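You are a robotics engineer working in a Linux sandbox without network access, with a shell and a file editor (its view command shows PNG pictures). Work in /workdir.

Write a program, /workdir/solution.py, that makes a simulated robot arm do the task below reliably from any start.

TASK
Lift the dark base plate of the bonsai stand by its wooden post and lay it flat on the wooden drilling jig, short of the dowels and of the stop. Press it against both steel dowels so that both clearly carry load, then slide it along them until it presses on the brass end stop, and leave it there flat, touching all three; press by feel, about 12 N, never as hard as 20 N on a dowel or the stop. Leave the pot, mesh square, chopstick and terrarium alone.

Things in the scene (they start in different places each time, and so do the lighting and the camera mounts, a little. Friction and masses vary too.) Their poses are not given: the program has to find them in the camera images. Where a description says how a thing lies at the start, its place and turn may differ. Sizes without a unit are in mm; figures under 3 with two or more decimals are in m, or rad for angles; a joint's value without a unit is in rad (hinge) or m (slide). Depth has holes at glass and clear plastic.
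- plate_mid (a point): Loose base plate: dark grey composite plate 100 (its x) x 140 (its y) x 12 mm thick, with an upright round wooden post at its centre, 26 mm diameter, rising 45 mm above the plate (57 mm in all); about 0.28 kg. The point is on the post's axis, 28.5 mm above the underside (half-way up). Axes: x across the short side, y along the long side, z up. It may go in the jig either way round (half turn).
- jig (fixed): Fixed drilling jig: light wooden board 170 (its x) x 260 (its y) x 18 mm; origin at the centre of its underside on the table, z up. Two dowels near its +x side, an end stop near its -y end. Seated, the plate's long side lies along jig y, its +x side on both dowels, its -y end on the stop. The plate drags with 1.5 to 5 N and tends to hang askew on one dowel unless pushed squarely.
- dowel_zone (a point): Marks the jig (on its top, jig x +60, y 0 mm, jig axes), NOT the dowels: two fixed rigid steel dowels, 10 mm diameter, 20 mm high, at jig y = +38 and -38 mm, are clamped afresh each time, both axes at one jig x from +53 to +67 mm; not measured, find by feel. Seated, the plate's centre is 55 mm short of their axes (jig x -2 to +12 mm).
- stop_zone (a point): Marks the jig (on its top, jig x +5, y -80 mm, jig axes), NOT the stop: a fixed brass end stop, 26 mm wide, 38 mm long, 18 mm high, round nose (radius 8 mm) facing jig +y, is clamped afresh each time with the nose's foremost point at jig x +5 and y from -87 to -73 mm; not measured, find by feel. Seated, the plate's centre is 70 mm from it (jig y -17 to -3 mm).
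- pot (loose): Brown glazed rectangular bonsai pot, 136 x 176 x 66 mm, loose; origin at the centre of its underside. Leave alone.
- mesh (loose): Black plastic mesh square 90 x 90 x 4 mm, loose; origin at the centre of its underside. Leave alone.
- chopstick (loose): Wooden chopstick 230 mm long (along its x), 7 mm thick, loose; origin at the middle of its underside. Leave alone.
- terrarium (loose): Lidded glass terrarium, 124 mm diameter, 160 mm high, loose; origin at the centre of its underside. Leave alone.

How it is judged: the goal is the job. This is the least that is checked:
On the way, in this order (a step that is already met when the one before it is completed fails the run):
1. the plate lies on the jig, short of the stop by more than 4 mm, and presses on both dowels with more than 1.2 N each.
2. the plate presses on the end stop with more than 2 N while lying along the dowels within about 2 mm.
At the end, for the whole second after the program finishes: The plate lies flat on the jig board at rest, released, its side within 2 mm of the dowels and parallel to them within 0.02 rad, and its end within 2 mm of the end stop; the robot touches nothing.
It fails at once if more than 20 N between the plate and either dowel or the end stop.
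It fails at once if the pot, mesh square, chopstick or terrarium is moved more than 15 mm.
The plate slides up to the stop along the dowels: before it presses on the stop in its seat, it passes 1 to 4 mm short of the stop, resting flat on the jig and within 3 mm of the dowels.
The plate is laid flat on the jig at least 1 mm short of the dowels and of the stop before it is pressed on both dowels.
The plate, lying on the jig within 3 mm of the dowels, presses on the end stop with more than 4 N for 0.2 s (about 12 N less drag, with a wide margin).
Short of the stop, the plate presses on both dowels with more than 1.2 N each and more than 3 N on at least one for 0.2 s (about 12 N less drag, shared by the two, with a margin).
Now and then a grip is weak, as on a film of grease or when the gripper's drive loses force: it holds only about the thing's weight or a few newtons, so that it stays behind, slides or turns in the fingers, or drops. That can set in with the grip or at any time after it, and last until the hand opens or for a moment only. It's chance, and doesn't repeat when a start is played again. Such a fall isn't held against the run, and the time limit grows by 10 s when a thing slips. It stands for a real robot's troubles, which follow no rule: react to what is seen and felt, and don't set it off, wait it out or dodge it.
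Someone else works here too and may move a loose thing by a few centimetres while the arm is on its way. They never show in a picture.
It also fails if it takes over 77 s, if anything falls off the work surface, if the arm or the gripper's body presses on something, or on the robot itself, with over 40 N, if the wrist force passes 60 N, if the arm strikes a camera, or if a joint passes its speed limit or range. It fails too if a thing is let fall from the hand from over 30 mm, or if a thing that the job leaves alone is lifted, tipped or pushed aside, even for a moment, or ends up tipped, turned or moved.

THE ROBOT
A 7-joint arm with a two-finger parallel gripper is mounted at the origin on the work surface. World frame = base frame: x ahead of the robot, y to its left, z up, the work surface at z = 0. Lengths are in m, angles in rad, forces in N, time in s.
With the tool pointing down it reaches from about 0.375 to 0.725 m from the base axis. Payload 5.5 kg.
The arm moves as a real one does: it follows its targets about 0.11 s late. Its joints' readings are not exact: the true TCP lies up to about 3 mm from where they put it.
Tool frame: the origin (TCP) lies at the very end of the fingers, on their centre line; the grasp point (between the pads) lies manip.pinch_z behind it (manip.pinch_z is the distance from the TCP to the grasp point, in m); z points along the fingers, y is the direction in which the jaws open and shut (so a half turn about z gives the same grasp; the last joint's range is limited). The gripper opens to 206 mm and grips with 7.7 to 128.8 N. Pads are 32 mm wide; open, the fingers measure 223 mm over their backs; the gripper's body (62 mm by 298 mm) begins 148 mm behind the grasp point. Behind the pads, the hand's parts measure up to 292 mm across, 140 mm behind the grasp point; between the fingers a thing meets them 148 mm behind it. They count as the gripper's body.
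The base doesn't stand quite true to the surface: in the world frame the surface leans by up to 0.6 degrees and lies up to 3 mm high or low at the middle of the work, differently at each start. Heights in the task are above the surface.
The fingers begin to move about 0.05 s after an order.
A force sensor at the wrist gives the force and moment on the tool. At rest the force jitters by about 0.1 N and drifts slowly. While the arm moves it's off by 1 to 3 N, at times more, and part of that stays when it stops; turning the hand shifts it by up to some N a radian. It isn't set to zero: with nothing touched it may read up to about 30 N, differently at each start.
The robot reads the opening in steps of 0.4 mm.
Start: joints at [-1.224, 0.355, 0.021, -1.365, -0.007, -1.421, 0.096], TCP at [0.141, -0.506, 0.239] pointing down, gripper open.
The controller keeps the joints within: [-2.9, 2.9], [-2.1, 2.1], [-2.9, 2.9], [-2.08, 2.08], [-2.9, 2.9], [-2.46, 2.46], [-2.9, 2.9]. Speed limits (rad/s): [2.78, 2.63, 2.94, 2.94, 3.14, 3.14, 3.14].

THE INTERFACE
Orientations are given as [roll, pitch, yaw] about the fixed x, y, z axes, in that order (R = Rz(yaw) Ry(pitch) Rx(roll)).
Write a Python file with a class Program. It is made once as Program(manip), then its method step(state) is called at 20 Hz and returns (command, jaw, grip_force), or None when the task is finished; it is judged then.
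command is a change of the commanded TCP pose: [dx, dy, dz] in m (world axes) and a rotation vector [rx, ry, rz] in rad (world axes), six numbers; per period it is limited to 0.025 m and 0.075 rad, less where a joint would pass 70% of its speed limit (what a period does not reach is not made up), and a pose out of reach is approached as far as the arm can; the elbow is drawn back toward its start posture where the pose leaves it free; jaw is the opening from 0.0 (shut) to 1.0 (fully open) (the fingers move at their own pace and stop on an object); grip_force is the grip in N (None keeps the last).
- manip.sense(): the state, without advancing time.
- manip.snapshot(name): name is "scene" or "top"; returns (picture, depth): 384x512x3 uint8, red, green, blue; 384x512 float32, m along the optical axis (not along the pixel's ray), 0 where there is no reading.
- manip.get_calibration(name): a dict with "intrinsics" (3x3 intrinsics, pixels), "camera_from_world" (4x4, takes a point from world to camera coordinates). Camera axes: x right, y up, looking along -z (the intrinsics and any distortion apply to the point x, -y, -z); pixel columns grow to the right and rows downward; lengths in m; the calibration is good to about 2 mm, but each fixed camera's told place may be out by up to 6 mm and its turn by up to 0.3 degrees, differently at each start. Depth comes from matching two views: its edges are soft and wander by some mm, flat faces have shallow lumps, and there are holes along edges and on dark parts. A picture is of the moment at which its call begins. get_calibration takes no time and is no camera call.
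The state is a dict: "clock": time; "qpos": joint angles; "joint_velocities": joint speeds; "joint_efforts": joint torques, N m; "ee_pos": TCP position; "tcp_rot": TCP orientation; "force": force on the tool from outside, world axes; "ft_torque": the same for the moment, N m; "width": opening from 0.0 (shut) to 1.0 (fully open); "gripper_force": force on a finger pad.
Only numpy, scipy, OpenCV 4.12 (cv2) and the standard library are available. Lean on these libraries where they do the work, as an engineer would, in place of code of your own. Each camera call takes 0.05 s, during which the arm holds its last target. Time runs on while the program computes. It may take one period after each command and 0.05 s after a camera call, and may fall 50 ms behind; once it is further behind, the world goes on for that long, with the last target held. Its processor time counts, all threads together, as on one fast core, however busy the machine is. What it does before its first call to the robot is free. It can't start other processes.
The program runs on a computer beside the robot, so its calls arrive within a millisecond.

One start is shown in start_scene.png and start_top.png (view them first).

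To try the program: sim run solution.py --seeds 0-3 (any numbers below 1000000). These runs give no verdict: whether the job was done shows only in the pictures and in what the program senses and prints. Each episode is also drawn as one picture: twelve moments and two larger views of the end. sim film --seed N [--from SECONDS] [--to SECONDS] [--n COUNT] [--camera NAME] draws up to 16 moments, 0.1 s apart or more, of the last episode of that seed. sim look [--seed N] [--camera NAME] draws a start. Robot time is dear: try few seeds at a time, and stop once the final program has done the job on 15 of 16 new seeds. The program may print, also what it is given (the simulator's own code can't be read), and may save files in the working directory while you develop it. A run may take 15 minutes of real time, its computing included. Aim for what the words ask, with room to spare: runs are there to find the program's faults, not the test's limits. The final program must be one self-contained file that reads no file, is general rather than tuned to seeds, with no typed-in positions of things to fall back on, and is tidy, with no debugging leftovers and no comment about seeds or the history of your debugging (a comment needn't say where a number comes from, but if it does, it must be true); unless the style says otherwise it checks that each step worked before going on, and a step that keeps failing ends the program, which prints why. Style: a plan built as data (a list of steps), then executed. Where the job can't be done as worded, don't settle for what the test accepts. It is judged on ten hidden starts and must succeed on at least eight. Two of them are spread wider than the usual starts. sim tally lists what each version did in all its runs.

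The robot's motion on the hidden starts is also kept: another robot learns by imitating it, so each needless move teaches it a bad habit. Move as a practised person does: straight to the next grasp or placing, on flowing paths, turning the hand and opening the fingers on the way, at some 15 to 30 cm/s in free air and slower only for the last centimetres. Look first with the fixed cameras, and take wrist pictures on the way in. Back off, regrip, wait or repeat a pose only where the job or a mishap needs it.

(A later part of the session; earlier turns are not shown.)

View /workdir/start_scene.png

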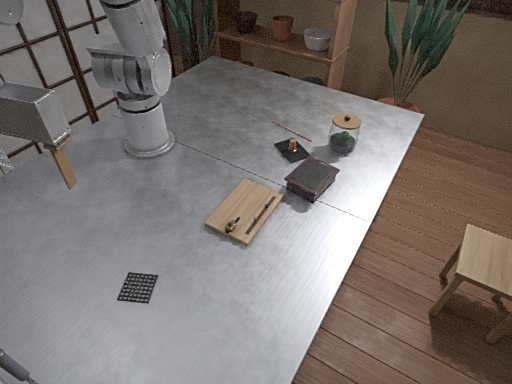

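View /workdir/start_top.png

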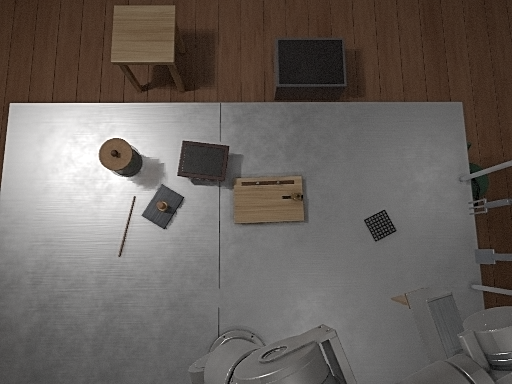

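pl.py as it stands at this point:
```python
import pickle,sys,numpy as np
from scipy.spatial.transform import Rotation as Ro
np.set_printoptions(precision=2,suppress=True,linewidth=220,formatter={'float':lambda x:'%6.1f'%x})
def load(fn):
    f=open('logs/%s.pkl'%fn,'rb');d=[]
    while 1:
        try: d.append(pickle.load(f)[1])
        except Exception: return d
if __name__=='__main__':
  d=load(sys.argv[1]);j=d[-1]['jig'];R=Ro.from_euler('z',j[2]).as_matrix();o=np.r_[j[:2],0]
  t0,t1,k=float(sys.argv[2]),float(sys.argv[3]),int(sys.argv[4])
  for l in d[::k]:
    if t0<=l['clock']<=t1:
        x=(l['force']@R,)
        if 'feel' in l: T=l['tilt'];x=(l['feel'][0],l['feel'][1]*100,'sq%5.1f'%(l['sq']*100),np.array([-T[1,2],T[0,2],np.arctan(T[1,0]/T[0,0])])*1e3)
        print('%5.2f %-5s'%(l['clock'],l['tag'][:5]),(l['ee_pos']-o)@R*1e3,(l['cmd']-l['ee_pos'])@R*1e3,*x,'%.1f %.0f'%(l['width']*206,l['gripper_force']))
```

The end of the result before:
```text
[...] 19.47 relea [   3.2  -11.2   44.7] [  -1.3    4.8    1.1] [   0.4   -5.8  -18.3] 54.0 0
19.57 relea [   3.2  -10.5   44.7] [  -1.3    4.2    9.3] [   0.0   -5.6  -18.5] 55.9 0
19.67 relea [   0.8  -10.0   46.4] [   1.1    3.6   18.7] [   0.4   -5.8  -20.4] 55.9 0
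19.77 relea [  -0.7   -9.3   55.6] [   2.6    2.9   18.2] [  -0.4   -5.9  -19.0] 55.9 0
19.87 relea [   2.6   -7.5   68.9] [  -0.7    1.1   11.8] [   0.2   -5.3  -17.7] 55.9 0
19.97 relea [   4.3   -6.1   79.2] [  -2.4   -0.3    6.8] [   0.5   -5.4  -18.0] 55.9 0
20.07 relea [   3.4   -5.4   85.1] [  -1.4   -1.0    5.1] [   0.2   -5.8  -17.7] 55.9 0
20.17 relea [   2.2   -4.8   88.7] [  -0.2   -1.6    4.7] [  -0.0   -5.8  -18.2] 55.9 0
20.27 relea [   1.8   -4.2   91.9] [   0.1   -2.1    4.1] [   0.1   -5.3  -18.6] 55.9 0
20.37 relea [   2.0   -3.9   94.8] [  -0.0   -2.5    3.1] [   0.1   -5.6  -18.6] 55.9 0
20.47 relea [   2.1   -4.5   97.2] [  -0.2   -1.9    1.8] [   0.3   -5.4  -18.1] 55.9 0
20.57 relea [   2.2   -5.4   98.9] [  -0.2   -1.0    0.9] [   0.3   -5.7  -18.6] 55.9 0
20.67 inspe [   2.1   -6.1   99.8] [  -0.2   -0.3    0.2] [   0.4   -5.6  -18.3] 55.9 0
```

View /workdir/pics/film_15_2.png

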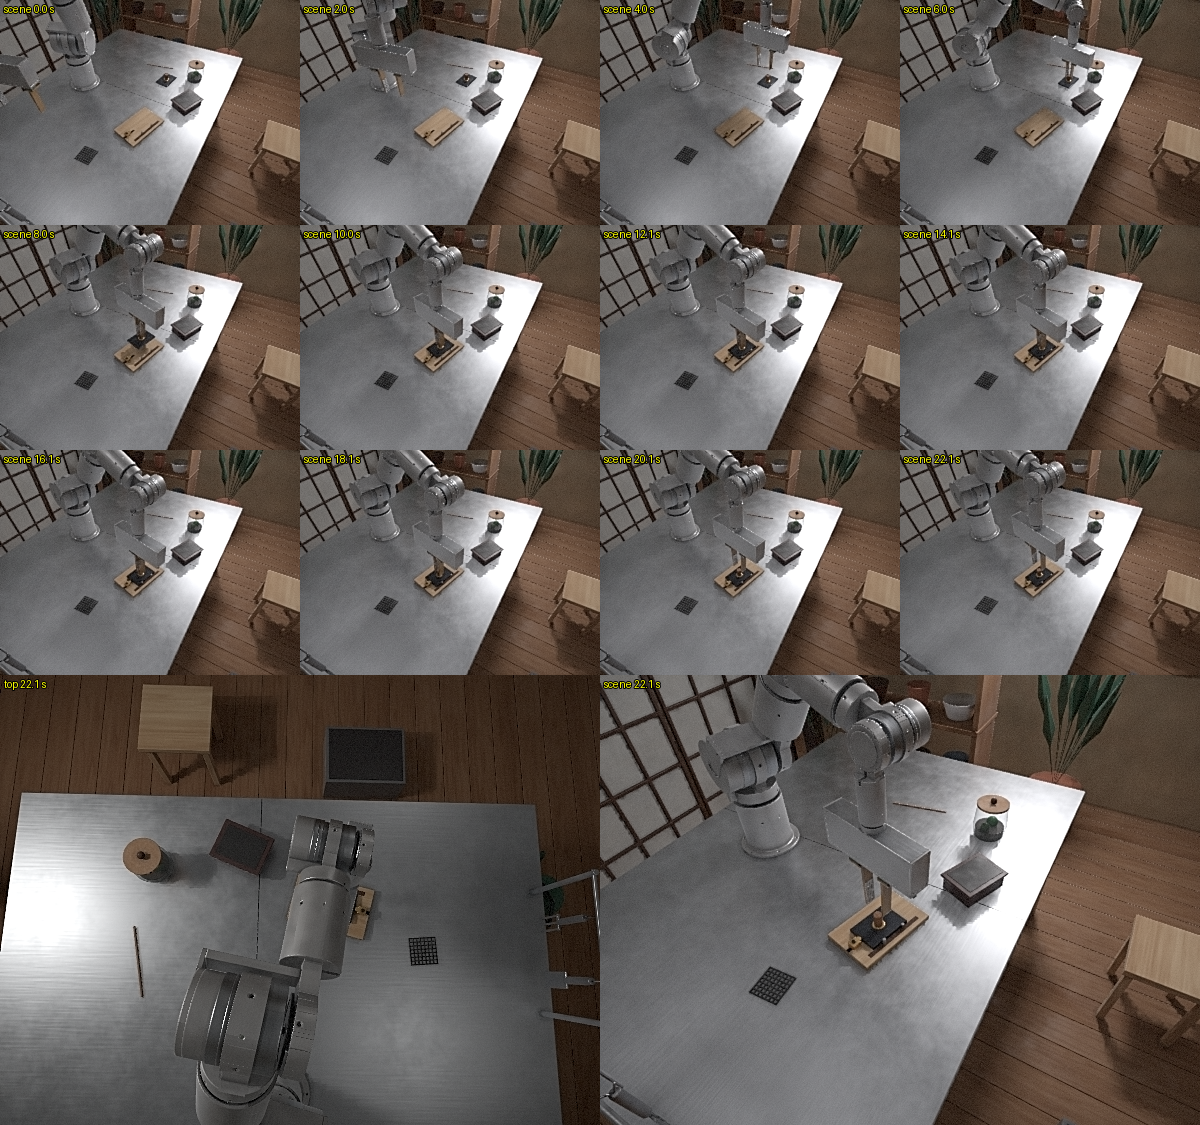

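```bash
cd /workdir; cat > pj.py <<'E'
from pl import *
d=load(sys.argv[1]);t0,t1,k=float(sys.argv[2]),float(sys.argv[3]),int(sys.argv[4]);q0=None
R=Ro.from_euler('z',d[-1]['jig'][2]).as_matrix()
for l in d[::k]:
    if t0<=l['clock']<=t1:
        if q0 is None:q0=l['qpos'];e0=l['joint_efforts'];c0=l['cmd'];print(q0,e0)
        print('%5.2f'%l['clock'],(l['cmd']-c0)@R*1e3,(l['qpos']-q0)*1e3,l['joint_efforts']-e0,l['feel'][0] if 'feel' in l else '')
E
python3 pj.py 222292982 9 14.2 3;python3 pj.py 222292982 14.2 19.3 1
```

```text
[  -0.2    0.7    0.0   -1.4   -0.0   -1.1    1.7] [  -6.0  -57.3    7.2   16.9   -7.1    5.0   -0.3]
 9.02 [   0.0    0.0    0.0] [   0.0    0.0    0.0    0.0    0.0    0.0    0.0] [   0.0    0.0    0.0    0.0    0.0    0.0    0.0] 
 9.17 [   0.0    0.0   -0.8] [   0.0    1.3    0.8   -1.8   -0.3    2.8   -0.0] [  -1.0   -0.6   -0.6    0.3    0.0    0.0    0.2] [  -0.1   -0.3    1.0]
 9.32 [   0.0    0.0   -1.5] [  -0.0    1.9    0.9   -2.6   -0.6    4.4   -0.0] [  -2.4    1.7    0.0   -0.7    0.1    0.1    0.5] [  -0.3   -0.4    1.7]
 9.47 [   0.0    0.0   -1.1] [   0.0    2.4    1.2   -3.3   -1.0    5.8   -0.0] [  -4.7   -0.8    0.3   -0.5    0.4   -0.6    0.7] [   0.4   -0.5    3.8]
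 9.62 [   0.8    0.0   -1.2] [  -0.0    2.4    1.6   -3.3   -1.2    5.8    0.6] [  -8.0    1.2    0.4    0.1    0.2   -1.1    0.8] [   0.3   -0.8    4.1]
 9.77 [   2.0    0.0   -1.2] [  -0.0    3.0    2.6   -3.2   -2.2    5.8    1.3] [ -15.0    9.6    1.0   13.6    0.9   -3.8    0.8] [   2.2   -0.4    9.6]
 9.92 [   3.2   -0.0   -0.9] [  -1.0    5.1    4.1   -1.6   -3.0    5.7    1.9] [ -12.4    5.7    0.7   19.0    0.3   -7.0    0.8] [  -2.0   -0.4   10.7]
10.07 [   4.3   -0.0   -0.7] [  -2.1    7.6    5.7    3.1   -4.0    3.1    2.5] [ -12.8    6.4    1.0   19.5    0.2   -8.1    0.8] [  -2.6   -0.0   10.3]
10.22 [   5.5   -0.0   -0.6] [  -3.5   10.7    7.9    9.9   -5.3   -1.7    3.3] [ -13.2    3.0    0.1   20.5    0.0   -9.4    0.8] [  -1.1    0.1    4.8]
10.37 [   6.7   -0.0   -0.9] [  -5.1   13.9    9.8   17.8   -6.4   -7.6    4.1] [ -12.5   -2.0   -0.8   18.0   -0.1   -9.7    0.8] [  -0.2    0.1    1.1]
10.52 [   7.9    0.0   -1.1] [  -6.5   16.2   11.0   23.3   -7.6  -10.9    4.7] [ -12.3   -0.6   -0.1   18.9    0.0   -9.8    0.8] [  -0.1    0.1    0.2]
10.67 [   9.1    0.0   -1.4] [  -7.5   18.3   12.2   27.3   -8.6  -13.2    5.3] [ -12.5   -0.4   -0.1   19.8   -0.0   -9.8    0.8] [  -0.0    0.4    0.3]
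10.82 [  10.3    0.0   -1.6] [  -8.3   20.5   13.6   31.5   -9.6  -15.1    5.9] [ -12.6   -0.7   -0.2   19.5   -0.0   -9.8    0.8] [   0.0   -0.1    0.8]
10.97 [  11.5    0.0   -1.8] [  -9.1   22.8   14.9   35.4  -10.6  -16.9    6.5] [ -12.6   -0.8   -0.1   19.5   -0.1   -9.7    0.8] [  -0.2    0.1    1.0]
11.12 [  12.7    0.0   -2.0] [ -10.0   25.1   16.2   39.3  -11.6  -18.5    7.1] [ -12.6   -0.8   -0.1   19.6   -0.1   -9.6    0.8] [  -0.5    0.1    1.7]
11.27 [  13.9    0.0   -2.2] [ -10.8   27.3   17.5   43.2  -12.6  -20.2    7.6] [ -12.6   -0.8   -0.0   19.6   -0.1   -9.6    0.8] [  -0.4    0.2    2.2]
11.42 [  15.1    0.0   -2.3] [ -11.6   29.5   18.8   47.1  -13.6  -22.0    8.2] [ -12.7   -0.7    0.0   19.4   -0.1   -9.4    0.8] [  -0.6    0.2    3.2]
11.57 [  16.2    0.0   -2.4] [ -12.4   31.7   20.1   50.9  -14.6  -24.3    8.7] [ -12.8   -0.0    0.2   20.3   -0.2   -8.3    0.9] [  -3.0    0.1    4.6]
11.72 [  16.9    0.0   -2.4] [ -13.2   33.9   21.5   54.7  -15.5  -27.7    9.0] [ -13.1   -0.5    0.5   22.0   -0.5   -6.6    0.9] [  -6.4    0.7    7.6]
11.87 [  17.3    0.0   -2.3] [ -14.2   36.0   23.1   58.5  -16.6  -31.7    9.0] [ -13.1   -1.0    0.6   22.9   -0.6   -5.9    0.8] [  -7.8    0.8    7.5]
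12.02 [  17.6    0.0   -2.3] [ -15.2   38.0   24.8   62.2  -17.7  -35.8    9.0] [ -12.9   -2.3    0.5   23.3   -0.5   -5.6    0.6] [  -8.8    0.5    6.6]
12.17 [  17.8    0.0   -2.3] [ -16.2   39.6   26.5   65.4  -18.8  -39.4    9.0] [ -13.0   -2.2    0.7   24.2   -0.6   -5.5    0.1] [  -9.0    0.8    5.5]
12.32 [  18.0    0.0   -2.3] [ -17.2   41.2   28.2   68.4  -20.0  -42.8    7.8] [ -12.8   -2.9    0.8   24.6   -0.5   -5.4   -0.1] [  -9.4    0.2    5.3]
12.47 [  18.2    0.0   -2.3] [ -18.3   42.7   29.9   71.2  -21.2  -45.9    5.8] [ -12.5   -3.5    1.0   24.6   -0.5   -5.3   -0.1] [  -9.5   -0.3    4.9]
12.62 [  18.4    0.0   -2.4] [ -19.3   44.0   31.6   73.8  -22.4  -48.8    3.5] [ -12.4   -3.2    1.1   25.0   -0.4   -5.3   -0.1] [  -9.6   -0.4    5.0]
12.77 [  18.5    0.0   -2.4] [ -20.3   45.5   33.2   76.5  -23.6  -51.7    1.2] [ -12.2   -4.2    1.2   24.7   -0.3   -5.2   -0.1] [ -10.0   -0.6    4.9]
12.92 [  18.7    0.0   -2.5] [ -21.2   46.7   34.7   78.7  -24.7  -54.1   -1.2] [ -12.1   -4.4    1.3   24.8   -0.2   -5.1   -0.1] [ -10.2   -0.8    4.9]
13.07 [  18.8    0.0   -2.5] [ -22.0   47.7   36.1   80.7  -25.7  -56.3   -3.6] [ -12.1   -3.7    1.6   25.3   -0.2   -5.2   -0.1] [  -9.8   -0.8    4.4]
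13.22 [  18.9    0.0   -2.6] [ -22.8   48.8   37.5   82.9  -26.8  -58.7   -5.9] [ -11.9   -4.1    1.6   25.1   -0.1   -5.1   -0.1] [ -10.2   -1.2    4.6]
13.37 [  19.1    0.0   -2.6] [ -23.5   50.1   38.8   85.1  -27.7  -61.1   -8.2] [ -11.9   -4.7    1.7   25.1   -0.1   -5.0   -0.1] [ -10.2   -1.1    4.6]
13.52 [  19.2    0.0   -2.7] [ -24.2   51.2   40.1   87.2  -28.7  -63.3  -10.6] [ -11.8   -4.6    1.7   25.2   -0.1   -5.1   -0.1] [ -10.3   -1.3    4.4]
13.67 [  19.3    0.0   -2.8] [ -24.9   52.2   41.3   89.1  -29.5  -65.4  -12.9] [ -11.7   -4.7    1.8   25.3   -0.1   -4.9   -0.1] [ -10.3   -1.1    4.8]
13.82 [  19.4    0.0   -2.8] [ -25.5   53.3   42.4   91.1  -30.3  -67.7  -14.6] [ -11.7   -3.9    1.8   25.6   -0.2   -4.8   -0.2] [ -10.4   -1.0    4.9]
13.97 [  19.4    0.0   -2.8] [ -26.0   54.6   43.3   93.6  -30.8  -70.5  -15.4] [ -11.7   -4.5    1.8   25.6   -0.3   -4.7   -0.2] [ -10.9   -0.8    5.3]
14.12 [  19.5    0.0   -2.9] [ -26.4   56.0   44.1   96.1  -31.3  -73.1  -15.6] [ -11.7   -5.1    1.9   25.5   -0.2   -4.5   -0.2] [ -11.6   -0.8    5.2]
[  -0.2    0.7    0.1   -1.3   -0.0   -1.1    1.7] [ -17.6  -62.5    9.2   42.4   -7.4    0.5   -0.6]
14.22 [   0.0    0.0    0.0] [   0.0    0.0    0.0    0.0    0.0    0.0    0.0] [   0.0    0.0    0.0    0.0    0.0    0.0    0.0] [ -11.8   -0.8    5.4]
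14.27 [  -0.1   -0.4   -0.0] [  -0.1    0.3    0.2    0.5   -0.1   -0.6   -0.1] [  -1.0   -0.5   -0.2   -0.3    0.1    0.0    0.0] [ -11.8   -0.6    5.3]
14.32 [  -0.3   -0.8   -0.0] [  -0.3    0.5    0.3    0.9   -0.1   -1.0   -0.5] [  -2.1   -1.4   -0.7   -0.9   -0.0    0.0    0.0] [ -11.7    0.7    5.2]
14.37 [  -0.4   -1.1   -0.0] [  -0.6    0.6    0.5    1.0   -0.1   -1.2   -1.1] [  -2.8   -0.9   -1.8   -0.9   -0.0   -0.1   -0.0] [ -11.7    3.0    6.9]
14.42 [  -0.6   -1.3    0.0] [  -1.0    0.6    0.8    1.1   -0.1   -1.3   -1.8] [  -3.6   -1.6   -3.2   -1.4    0.0   -0.1   -0.0] [ -11.8    5.0    9.1]
14.47 [  -0.7   -1.5    0.1] [  -1.4    0.6    1.0    1.1   -0.1   -1.3   -2.3] [  -3.8   -3.1   -4.0   -2.1    0.1   -0.2    0.0] [ -12.0    5.5   10.8]
14.52 [  -0.8   -1.7    0.2] [  -1.7    0.6    1.1    1.1   -0.1   -1.4   -2.7] [  -3.7   -5.3   -4.2   -3.1    0.3   -0.2   -0.0] [ -11.8    5.6   11.0]
14.57 [  -1.0   -1.9    0.2] [  -2.0    0.6    1.1    1.1   -0.1   -1.4   -3.1] [  -3.6   -8.2   -4.9   -4.4    0.5   -0.1   -0.0] [ -11.6    5.6   11.0]
14.62 [  -1.1   -2.1    0.3] [  -2.2    0.6    1.1    1.1   -0.1   -1.4   -3.3] [  -3.7  -10.9   -5.6   -5.6    0.7   -0.0   -0.0] [ -11.6    5.6   10.9]
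14.67 [  -1.2   -2.3    0.4] [  -2.4    0.6    1.1    1.1   -0.1   -1.4   -3.5] [  -3.9  -13.4   -6.3   -6.7    0.9    0.1   -0.0] [ -11.2    5.7   10.7]
14.72 [  -1.3   -2.5    0.4] [  -2.6    0.6    1.1    1.1   -0.1   -1.4   -3.6] [  -3.9  -15.7   -7.0   -7.8    1.1    0.1    0.0] [ -11.1    5.4   10.3]
14.77 [  -1.5   -2.7    0.5] [  -2.8    0.6    1.1    1.1   -0.1   -1.4   -3.7] [  -4.1  -17.5   -7.6   -8.5    1.3    0.2    0.0] [ -11.2    5.3   10.0]
14.82 [  -1.6   -2.9    0.5] [  -3.0    0.6    1.1    1.1   -0.1   -1.3   -3.9] [  -4.0  -19.2   -8.2   -9.2    1.5    0.2   -0.0] [ -11.2    5.1    9.8]
14.87 [  -1.7   -3.2    0.6] [  -3.2    0.6    1.1    1.1   -0.1   -1.3   -4.0] [  -4.0  -21.3   -8.8  -10.2    1.7    0.2   -0.0] [ -10.9    5.0    9.7]
14.92 [  -1.8   -3.4    0.6] [  -3.5    0.6    1.1    1.1   -0.1   -1.3   -4.2] [  -3.9  -23.3   -9.4  -11.2    1.8    0.3   -0.0] [ -11.0    4.9    9.3]
14.97 [  -1.9   -3.7    0.7] [  -3.8    0.6    1.1    1.1   -0.1   -1.3   -4.4] [  -3.8  -25.2   -9.9  -12.1    2.0    0.4   -0.0] [ -10.7    4.9    9.2]
15.02 [  -2.0   -4.0    0.7] [  -4.0    0.6    1.1    1.1   -0.1   -1.3   -4.6] [  -3.9  -27.1  -10.5  -13.1    2.2    0.5   -0.0] [ -10.7    4.7    8.9]
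15.07 [  -2.1   -4.3    0.8] [  -4.4    0.6    1.1    1.1   -0.1   -1.3   -4.9] [  -4.0  -28.7  -10.9  -13.9    2.3    0.6    0.0] [ -10.5    4.9    8.8]
15.12 [  -2.2   -4.6    0.8] [  -4.7    0.6    1.1    1.1   -0.1   -1.3   -5.3] [  -3.8  -30.3  -11.5  -14.7    2.4    0.7    0.0] [ -10.5    4.6    8.3]
15.17 [  -2.3   -4.9    0.8] [  -5.1    0.6    1.1    1.1   -0.1   -1.3   -5.6] [  -3.6  -31.7  -12.0  -15.5    2.7    0.8    0.0] [ -10.2    4.5    7.7]
15.22 [  -2.3   -5.2    0.8] [  -5.5    0.6    1.1    1.1   -0.1   -1.3   -6.0] [  -3.4  -33.1  -12.5  -16.3    2.8    0.9    0.0] [  -9.7    4.2    7.3]
15.27 [  -2.4   -5.5    0.8] [  -6.0    0.6    1.1    1.1   -0.1   -1.3   -6.4] [  -3.3  -34.2  -12.9  -17.0    2.9    1.0    0.0] [  -9.4    3.9    6.8]
15.32 [  -2.4   -5.9    0.8] [  -6.4    0.6    1.1    1.1   -0.1   -1.3   -6.8] [  -3.2  -35.0  -13.3  -17.6    3.0    1.1    0.0] [  -9.2    3.9    6.5]
15.37 [  -2.5   -6.2    0.8] [  -6.9    0.6    1.1    1.1   -0.1   -1.3   -7.2] [  -3.1  -35.6  -13.6  -18.1    3.1    1.2    0.0] [  -8.7    3.9    6.0]
15.42 [  -2.5   -6.5    0.8] [  -7.4    0.6    1.1    1.1   -0.1   -1.3   -7.6] [  -2.9  -36.0  -14.0  -18.4    3.2    1.3   -0.0] [  -8.2    3.5    5.5]
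15.47 [  -2.5   -6.9    0.8] [  -7.9    0.6    1.1    1.1   -0.1   -1.3   -8.0] [  -2.9  -35.6  -14.2  -18.4    3.2    1.2    0.0] [  -8.0    3.3    5.2]
15.52 [  -2.5   -7.2    0.8] [  -8.4    0.6    1.1    1.1   -0.1   -1.3   -8.5] [  -2.8  -34.8  -14.2  -18.0    3.3    1.1    0.0] [  -7.8    3.1    4.7]
15.57 [  -2.5   -7.5    0.7] [  -9.0    0.6    1.1    1.1   -0.1   -1.3   -8.9] [  -2.7  -34.4  -14.4  -17.9    3.3    1.0    0.1] [  -7.5    3.2    4.1]
15.62 [  -2.5   -7.9    0.7] [  -9.5    0.6    1.1    1.1   -0.1   -1.3   -9.3] [  -2.4  -34.1  -14.6  -18.0    3.3    1.1    0.0] [  -7.0    2.7    3.3]
15.67 [  -2.5   -8.3    0.7] [ -10.1    0.6    1.1    1.1   -0.1   -1.3   -9.8] [  -2.3  -33.7  -14.7  -18.0    3.3    1.1    0.0] [  -6.4    2.6    2.6]
15.72 [  -2.5   -8.7    0.6] [ -10.6    0.6    1.1    1.1   -0.1   -1.3  -10.3] [  -2.2  -32.7  -14.8  -17.8    3.3    1.2    0.0] [  -6.0    2.0    1.9]
15.77 [  -2.5   -9.0    0.5] [ -11.2    0.6    1.1    1.1   -0.1   -1.3  -10.8] [  -2.3  -31.3  -14.8  -17.5    3.2    1.1    0.1] [  -5.8    2.3    1.8]
15.82 [  -2.5   -9.4    0.5] [ -11.8    0.6    1.1    1.1   -0.1   -1.3  -11.3] [  -2.1  -29.8  -14.8  -17.1    3.2    1.1    0.1] [  -5.7    2.2    1.5]
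15.87 [  -2.4   -9.8    0.4] [ -12.4    0.6    1.1    1.1   -0.1   -1.3  -11.9] [  -2.0  -28.5  -14.8  -16.9    3.2    1.2    0.0] [  -5.4    2.2    1.7]
15.92 [  -2.4  -10.1    0.3] [ -13.0    0.6    1.1    1.1   -0.1   -1.2  -12.4] [  -1.8  -27.2  -14.8  -16.5    3.2    1.3    0.1] [  -5.2    2.2    1.7]
15.97 [  -2.3  -10.5    0.3] [ -13.6    0.6    1.1    1.1   -0.1   -1.2  -13.0] [  -1.7  -25.7  -14.9  -16.2    3.2    1.3    0.1] [  -4.4    1.6    1.7]
16.02 [  -2.3  -10.9    0.2] [ -14.2    0.6    1.1    1.1   -0.1   -1.2  -13.8] [  -1.9  -30.0  -17.4  -17.9    3.7    2.5    0.1] [  -4.3    1.4    2.1]
16.07 [  -2.2  -11.3    0.1] [ -14.9    0.6    1.1    1.1   -0.1   -1.2  -14.8] [  -2.1  -33.7  -19.9  -19.3    4.2    3.7    0.0] [  -4.2    1.7    1.8]
16.12 [  -2.1  -11.7    0.1] [ -15.5    0.6    1.1    1.1   -0.1   -1.2  -15.7] [  -1.9  -37.0  -22.5  -20.5    4.7    4.8    0.0] [  -4.0    1.5    1.8]
16.17 [  -2.0  -12.1   -0.0] [ -16.2    0.6    1.1    1.1   -0.1   -1.2  -16.5] [  -1.8  -40.0  -25.0  -21.6    5.1    6.0   -0.0] [  -3.6    1.4    1.5]
16.22 [  -2.0  -12.5   -0.1] [ -16.9    0.6    1.1    1.1   -0.1   -1.1  -17.3] [  -1.7  -42.4  -27.5  -22.5    5.6    6.7    0.0] [  -4.7    1.4    1.9]
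16.27 [  -1.9  -12.9   -0.1] [ -17.5    0.6    1.1    1.0   -0.1   -1.0  -17.9] [  -1.9  -42.2  -28.7  -21.9    5.8    7.2    0.0] [  -5.8    1.8    1.2]
16.32 [  -1.9  -13.3   -0.2] [ -18.2    0.6    1.1    1.0   -0.1   -0.9  -18.4] [  -1.9  -39.7  -28.5  -21.0    5.7    7.0    0.0] [  -5.7    2.0    1.5]
16.37 [  -1.9  -13.7   -0.3] [ -18.8    0.6    1.1    1.0   -0.1   -0.9  -18.9] [  -1.9  -37.2  -28.4  -20.0    5.7    6.8    0.0] [  -5.3    1.8    1.5]
16.42 [  -1.8  -14.1   -0.4] [ -19.4    0.6    1.1    1.0   -0.1   -0.9  -19.3] [  -1.8  -34.9  -28.2  -19.1    5.6    6.5    0.0] [  -4.9    1.8    1.5]
16.47 [  -1.8  -14.5   -0.4] [ -20.1    0.6    1.1    1.0   -0.1   -0.9  -19.8] [  -1.8  -32.5  -28.0  -18.0    5.5    6.4    0.1] [  -4.5    1.5    1.4]
16.52 [  -1.7  -14.9   -0.5] [ -20.7    0.6    1.1    1.0   -0.1   -0.9  -20.3] [  -1.9  -30.8  -29.0  -17.2    5.6    6.6    0.0] [  -4.1    1.5    1.6]
16.57 [  -1.6  -15.3   -0.6] [ -21.4    0.6    1.1    1.0   -0.1   -0.8  -20.9] [  -2.0  -29.3  -31.0  -16.2    6.0    6.9    0.0] [  -4.7    1.6    1.9]
16.62 [  -1.6  -15.6   -0.6] [ -22.0    0.6    1.0    1.0   -0.1   -0.7  -21.5] [  -2.3  -26.7  -30.0  -14.9    6.0    6.9    0.1] [  -6.2    2.0    1.1]
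16.67 [  -1.6  -16.0   -0.7] [ -22.7    0.6    0.7    1.0   -0.1   -0.7  -22.0] [  -1.9  -24.8  -28.9  -14.1    5.9    6.8    0.1] [  -4.8    1.6    1.1]
16.72 [  -1.5  -16.4   -0.8] [ -23.3    0.6    0.5    1.0   -0.1   -0.7  -22.5] [  -1.6  -23.1  -28.9  -13.4    5.8    6.9    0.1] [  -4.1    1.3    1.5]
16.77 [  -1.5  -16.8   -0.9] [ -24.0    0.6    0.4    1.0   -0.1   -0.5  -23.1] [  -1.9  -20.3  -29.5  -12.2    6.1    6.9    0.1] [  -5.8    1.7    1.2]
16.82 [  -1.5  -17.2   -0.9] [ -24.6    0.6    0.3    1.0   -0.1   -0.4  -23.6] [  -2.0  -18.0  -28.9  -11.2    5.9    6.9    0.1] [  -5.5    1.4    1.4]
16.87 [  -1.4  -17.6   -1.0] [ -25.3    0.6    0.2    1.0   -0.1   -0.4  -24.2] [  -1.9  -16.1  -28.9  -10.5    5.8    6.8    0.1] [  -5.0    1.2    1.6]
16.92 [  -1.3  -18.0   -1.1] [ -25.9    0.6    0.2    1.0   -0.1   -0.4  -24.8] [  -1.9  -14.4  -28.8  -10.0    5.7    6.7    0.1] [  -4.5    1.3    1.8]
16.97 [  -1.3  -18.4   -1.1] [ -26.6    0.6    0.2    1.0   -0.1   -0.4  -25.4] [  -1.9  -10.6  -29.4   -8.4    5.8    7.0    0.1] [  -4.1    1.4    1.5]
17.02 [  -1.2  -18.8   -1.2] [ -27.2    0.6    0.2    1.0   -0.1   -0.3  -26.0] [  -2.0   -5.7  -30.1   -6.1    5.9    6.8    0.1] [  -5.5    2.0    1.3]
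17.07 [  -1.2  -19.2   -1.3] [ -27.9    0.6    0.2    1.0   -0.1   -0.3  -26.6] [  -2.0   -2.5  -29.7   -4.7    5.7    6.7    0.1] [  -5.5    2.1    1.1]
17.12 [  -1.2  -19.5   -1.4] [ -28.6    0.6    0.2    1.0   -0.1   -0.2  -27.1] [  -1.8    0.3  -29.3   -3.4    5.5    6.4    0.1] [  -5.1    2.0    1.3]
17.17 [  -1.1  -19.9   -1.4] [ -29.2    0.6    0.2    1.0   -0.1   -0.2  -27.7] [  -1.7    2.5  -28.9   -2.4    5.4    6.1    0.1] [  -5.1    1.5    1.4]
17.22 [  -1.1  -20.3   -1.5] [ -29.9    0.6    0.2    1.0   -0.1   -0.2  -28.2] [  -1.7    5.3  -29.1   -1.3    5.4    6.1    0.1] [  -4.8    1.7    1.5]
17.27 [  -1.1  -20.7   -1.6] [ -30.5    0.8    0.2    1.3   -0.1   -0.3  -28.8] [  -2.0    2.6  -29.2   -1.9    5.3    6.2    0.1] [  -6.8    2.0    2.1]
17.32 [  -1.3  -20.8   -1.4] [ -31.1    1.1    0.3    1.6   -0.1   -0.4  -29.4] [  -2.9    1.9  -29.0   -2.1    5.1    6.1    0.1] [ -12.9    7.1   16.5]
17.37 [  -1.7  -20.9   -1.1] [ -31.5    1.3    0.3    1.9   -0.0   -0.5  -29.8] [  -4.3    3.8  -29.2   -2.3    5.2    6.0    0.1] [ -18.0    8.6   18.6]
17.42 [  -2.1  -21.0   -0.9] [ -31.8    1.3    0.2    1.9   -0.0   -0.5  -30.0] [  -3.9   -1.8  -30.5   -3.5    5.5    5.9    0.2] [ -17.6    8.3   17.4]
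17.47 [  -2.5  -21.1   -0.7] [ -31.8    1.3    0.3    1.9   -0.0   -0.5  -30.0] [  -4.0  -10.0  -32.5   -6.5    6.1    6.1    0.4] [ -17.6    7.9   17.2]
17.52 [  -2.8  -21.2   -0.6] [ -31.8    1.3    0.1    1.9   -0.0   -0.4  -30.0] [  -3.1  -17.9  -32.9  -10.0    6.8    6.3    0.7] [ -16.3    7.9   15.2]
17.57 [  -3.0  -21.4   -0.6] [ -31.9    1.3   -0.4    1.9   -0.1   -0.4  -30.0] [  -2.5  -25.4  -31.7  -13.5    7.4    6.6    1.0] [ -12.7    5.3    7.1]
17.62 [  -3.1  -21.8   -0.6] [ -31.9    1.3   -1.1    1.9   -0.1   -0.3  -30.0] [  -3.1  -29.9  -29.7  -16.1    8.0    6.9    1.3] [  -8.7    2.5    1.6]
17.67 [  -3.1  -21.9   -0.7] [ -31.8    1.3   -1.7    1.9    0.0   -0.3  -29.8] [  -5.6  -29.3  -29.4  -16.5    7.8    6.9    1.2] [  -6.5    6.8   -0.6]
17.72 [  -3.0  -22.1   -0.9] [ -31.9    1.3   -1.8    1.9    0.3   -0.3  -29.7] [  -6.2  -26.4  -30.3  -16.0    7.7    6.7    1.2] [  -6.0    5.9   -0.4]
17.77 [  -3.0  -22.2   -0.9] [ -32.1    1.3   -1.8    1.9    0.5   -0.3  -29.8] [  -6.0  -23.5  -29.9  -15.2    7.0    6.5    1.2] [  -5.9    7.8    0.6]
17.82 [  -3.0  -22.3   -1.0] [ -32.4    1.3   -1.8    1.9    0.8   -0.3  -29.8] [  -6.1  -20.6  -29.6  -14.4    6.5    6.3    1.1] [  -5.6    8.9    1.5]
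17.87 [  -2.9  -22.3   -1.1] [ -32.6    1.3   -1.7    1.9    1.1   -0.3  -29.8] [  -6.6  -18.3  -29.2  -13.4    6.2    6.1    1.1] [  -5.4    9.9    1.8]
17.92 [  -2.9  -22.4   -1.1] [ -32.7    1.3   -1.7    2.0    1.2   -0.2  -29.8] [  -7.0  -16.3  -28.9  -12.7    5.9    5.9    1.1] [  -5.3   10.4    2.2]
17.97 [  -2.9  -22.4   -1.2] [ -32.8    1.3   -1.7    2.0    1.3   -0.2  -29.8] [  -7.6  -14.7  -28.6  -12.0    5.9    5.8    1.1] [  -5.0   10.9    2.3]
18.02 [  -2.8  -22.4   -1.2] [ -32.9    1.3   -1.7    2.0    1.4   -0.2  -29.8] [  -8.1  -13.1  -28.3  -11.3    5.8    5.6    1.2] [  -5.0   11.2    2.9]
18.07 [  -2.8  -22.4   -1.3] [ -33.0    1.3   -1.7    2.0    1.5   -0.2  -29.8] [  -8.4  -11.4  -28.0  -10.6    5.7    5.5    1.3] [  -4.8   11.5    3.3]
18.12 [  -2.7  -22.4   -1.3] [ -33.0    1.3   -1.7    2.0    1.6   -0.2  -29.8] [  -8.5  -10.0  -27.6   -9.8    5.6    5.4    1.4] [  -4.5   11.9    3.6]
18.17 [  -2.6  -22.4   -1.3] [ -33.1    1.3   -1.7    2.0    1.7   -0.2  -29.5] [  -8.6   -8.4  -27.3   -9.0    5.4    5.2    1.3] [  -4.3   12.3    4.1]
18.22 [  -2.6  -22.4   -1.3] [ -33.2    1.3   -1.7    2.0    1.8   -0.2  -29.3] [  -8.8   -6.5  -26.9   -7.9    5.4    5.0    1.3] [  -4.2   12.7    4.5]
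18.27 [  -2.5  -22.4   -1.3] [ -33.2    1.3   -1.7    2.0    1.8   -0.2  -29.1] [  -9.0   -4.7  -26.5   -6.8    5.2    4.7    1.4] [  -4.2   13.0    4.7]
18.32 [  -2.4  -22.3   -1.4] [ -33.3    1.3   -1.7    2.0    1.9   -0.2  -28.9] [  -9.2   -3.2  -26.1   -5.9    5.1    4.5    1.4] [  -3.8   13.3    4.7]
18.37 [  -2.3  -22.3   -1.4] [ -33.3    1.3   -1.7    2.0    1.9   -0.2  -28.6] [  -9.4   -1.5  -25.8   -4.8    5.2    4.2    1.3] [  -3.8   13.4    5.1]
18.42 [  -2.4  -21.9   -1.4] [ -33.3    1.3   -1.7    2.0    1.9   -0.2  -28.4] [  -9.6    0.6  -25.2   -3.5    5.1    3.9    1.3] [  -3.8   13.3    4.8]
18.47 [  -2.4  -21.5   -1.4] [ -33.3    1.3   -1.7    2.0    1.9   -0.2  -28.1] [  -8.8    1.5  -24.8   -3.5    5.1    3.7    1.4] [  -5.4   13.6    3.8]
18.52 [  -2.5  -21.1   -1.5] [ -33.3    1.3   -1.7    2.1    1.9   -0.3  -27.7] [  -5.8    0.8  -24.4   -3.4    5.2    3.6    1.4] [  -6.4   13.3    2.8]
18.57 [  -2.6  -20.7   -1.5] [ -33.3    1.3   -1.7    2.1    1.9   -0.2  -27.2] [  -2.3   -0.3  -24.4   -4.2    5.3    3.7    1.4] [  -6.2   13.4    2.7]
18.62 [  -2.7  -20.4   -1.5] [ -33.3    1.3   -1.7    2.1    1.9   -0.3  -26.6] [   0.9   -1.2  -24.4   -5.1    5.3    3.8    1.4] [  -6.3   13.1    2.7]
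18.67 [  -2.8  -20.0   -1.6] [ -33.3    1.3   -1.7    2.1    1.9   -0.3  -26.0] [   3.6   -2.1  -24.3   -6.1    5.5    4.0    1.4] [  -6.0   13.3    2.6]
18.72 [  -2.8  -19.6   -1.6] [ -33.3    1.3   -1.7    2.1    1.9   -0.3  -25.4] [   6.0   -3.0  -24.1   -7.0    5.6    4.2    1.5] [  -5.9   12.9    2.5]
18.77 [  -2.9  -19.2   -1.7] [ -33.3    1.3   -1.7    2.1    1.9   -0.3  -24.9] [   8.4   -3.3  -23.8   -7.7    5.7    4.3    1.5] [  -5.7   12.9    2.5]
18.82 [  -3.0  -18.8   -1.7] [ -33.3    1.3   -1.7    2.1    1.9   -0.3  -24.4] [  10.4   -3.3  -23.4   -8.1    5.8    4.3    1.5] [  -5.8   12.9    2.5]
18.87 [  -3.0  -18.5   -1.8] [ -33.4    1.3   -1.7    2.1    1.9   -0.3  -24.0] [  12.5   -3.1  -22.9   -8.3    5.9    4.2    1.6] [  -5.7   13.0    2.5]
18.92 [  -3.1  -18.1   -1.8] [ -33.3    1.3   -1.7    2.1    1.9   -0.2  -23.5] [  14.7   -3.2  -22.5   -8.8    6.0    4.2    1.6] [  -5.9   12.9    2.4]
18.97 [  -3.2  -17.8   -1.9] [ -33.4    1.3   -1.7    2.1    2.0   -0.2  -23.1] [  17.0   -3.6  -22.1   -9.4    5.7    4.2    1.6] [  -5.6   11.3    2.2]
19.02 [  -3.2  -17.6   -1.9] [ -33.4    1.3   -1.7    2.1    2.0   -0.3  -22.8] [  18.9   -4.3  -21.7  -10.2    5.8    4.3    1.6] [  -5.7   10.9    2.0]
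19.07 [  -3.3  -17.3   -2.0] [ -33.4    1.3   -1.7    2.1    2.0   -0.2  -22.6] [  20.6   -5.1  -21.3  -11.2    5.8    4.5    1.6] [  -5.7   10.8    2.2]
19.12 [  -3.4  -17.0   -2.0] [ -33.4    1.3   -1.7    2.1    2.0   -0.3  -22.5] [  21.9   -6.0  -20.7  -12.2    5.8    4.7    1.6] [  -5.7   10.8    2.1]
19.17 [  -3.4  -16.8   -2.1] [ -33.4    1.3   -1.7    2.1    2.0   -0.3  -22.5] [  23.0   -6.8  -20.1  -13.2    5.7    5.0    1.6] [  -5.7   10.8    2.2]
19.22 [  -3.4  -16.8   -2.1] [ -33.4    1.3   -1.7    2.1    2.0   -0.2  -22.5] [  24.2   -7.8  -19.6  -14.3    5.7    5.2    1.5] 
19.27 [  -3.4  -16.8   -2.1] [ -33.4    1.3   -1.7    2.1    2.0   -0.2  -22.5] [  24.7   -8.5  -19.1  -15.1    5.7    5.4    1.5]
```

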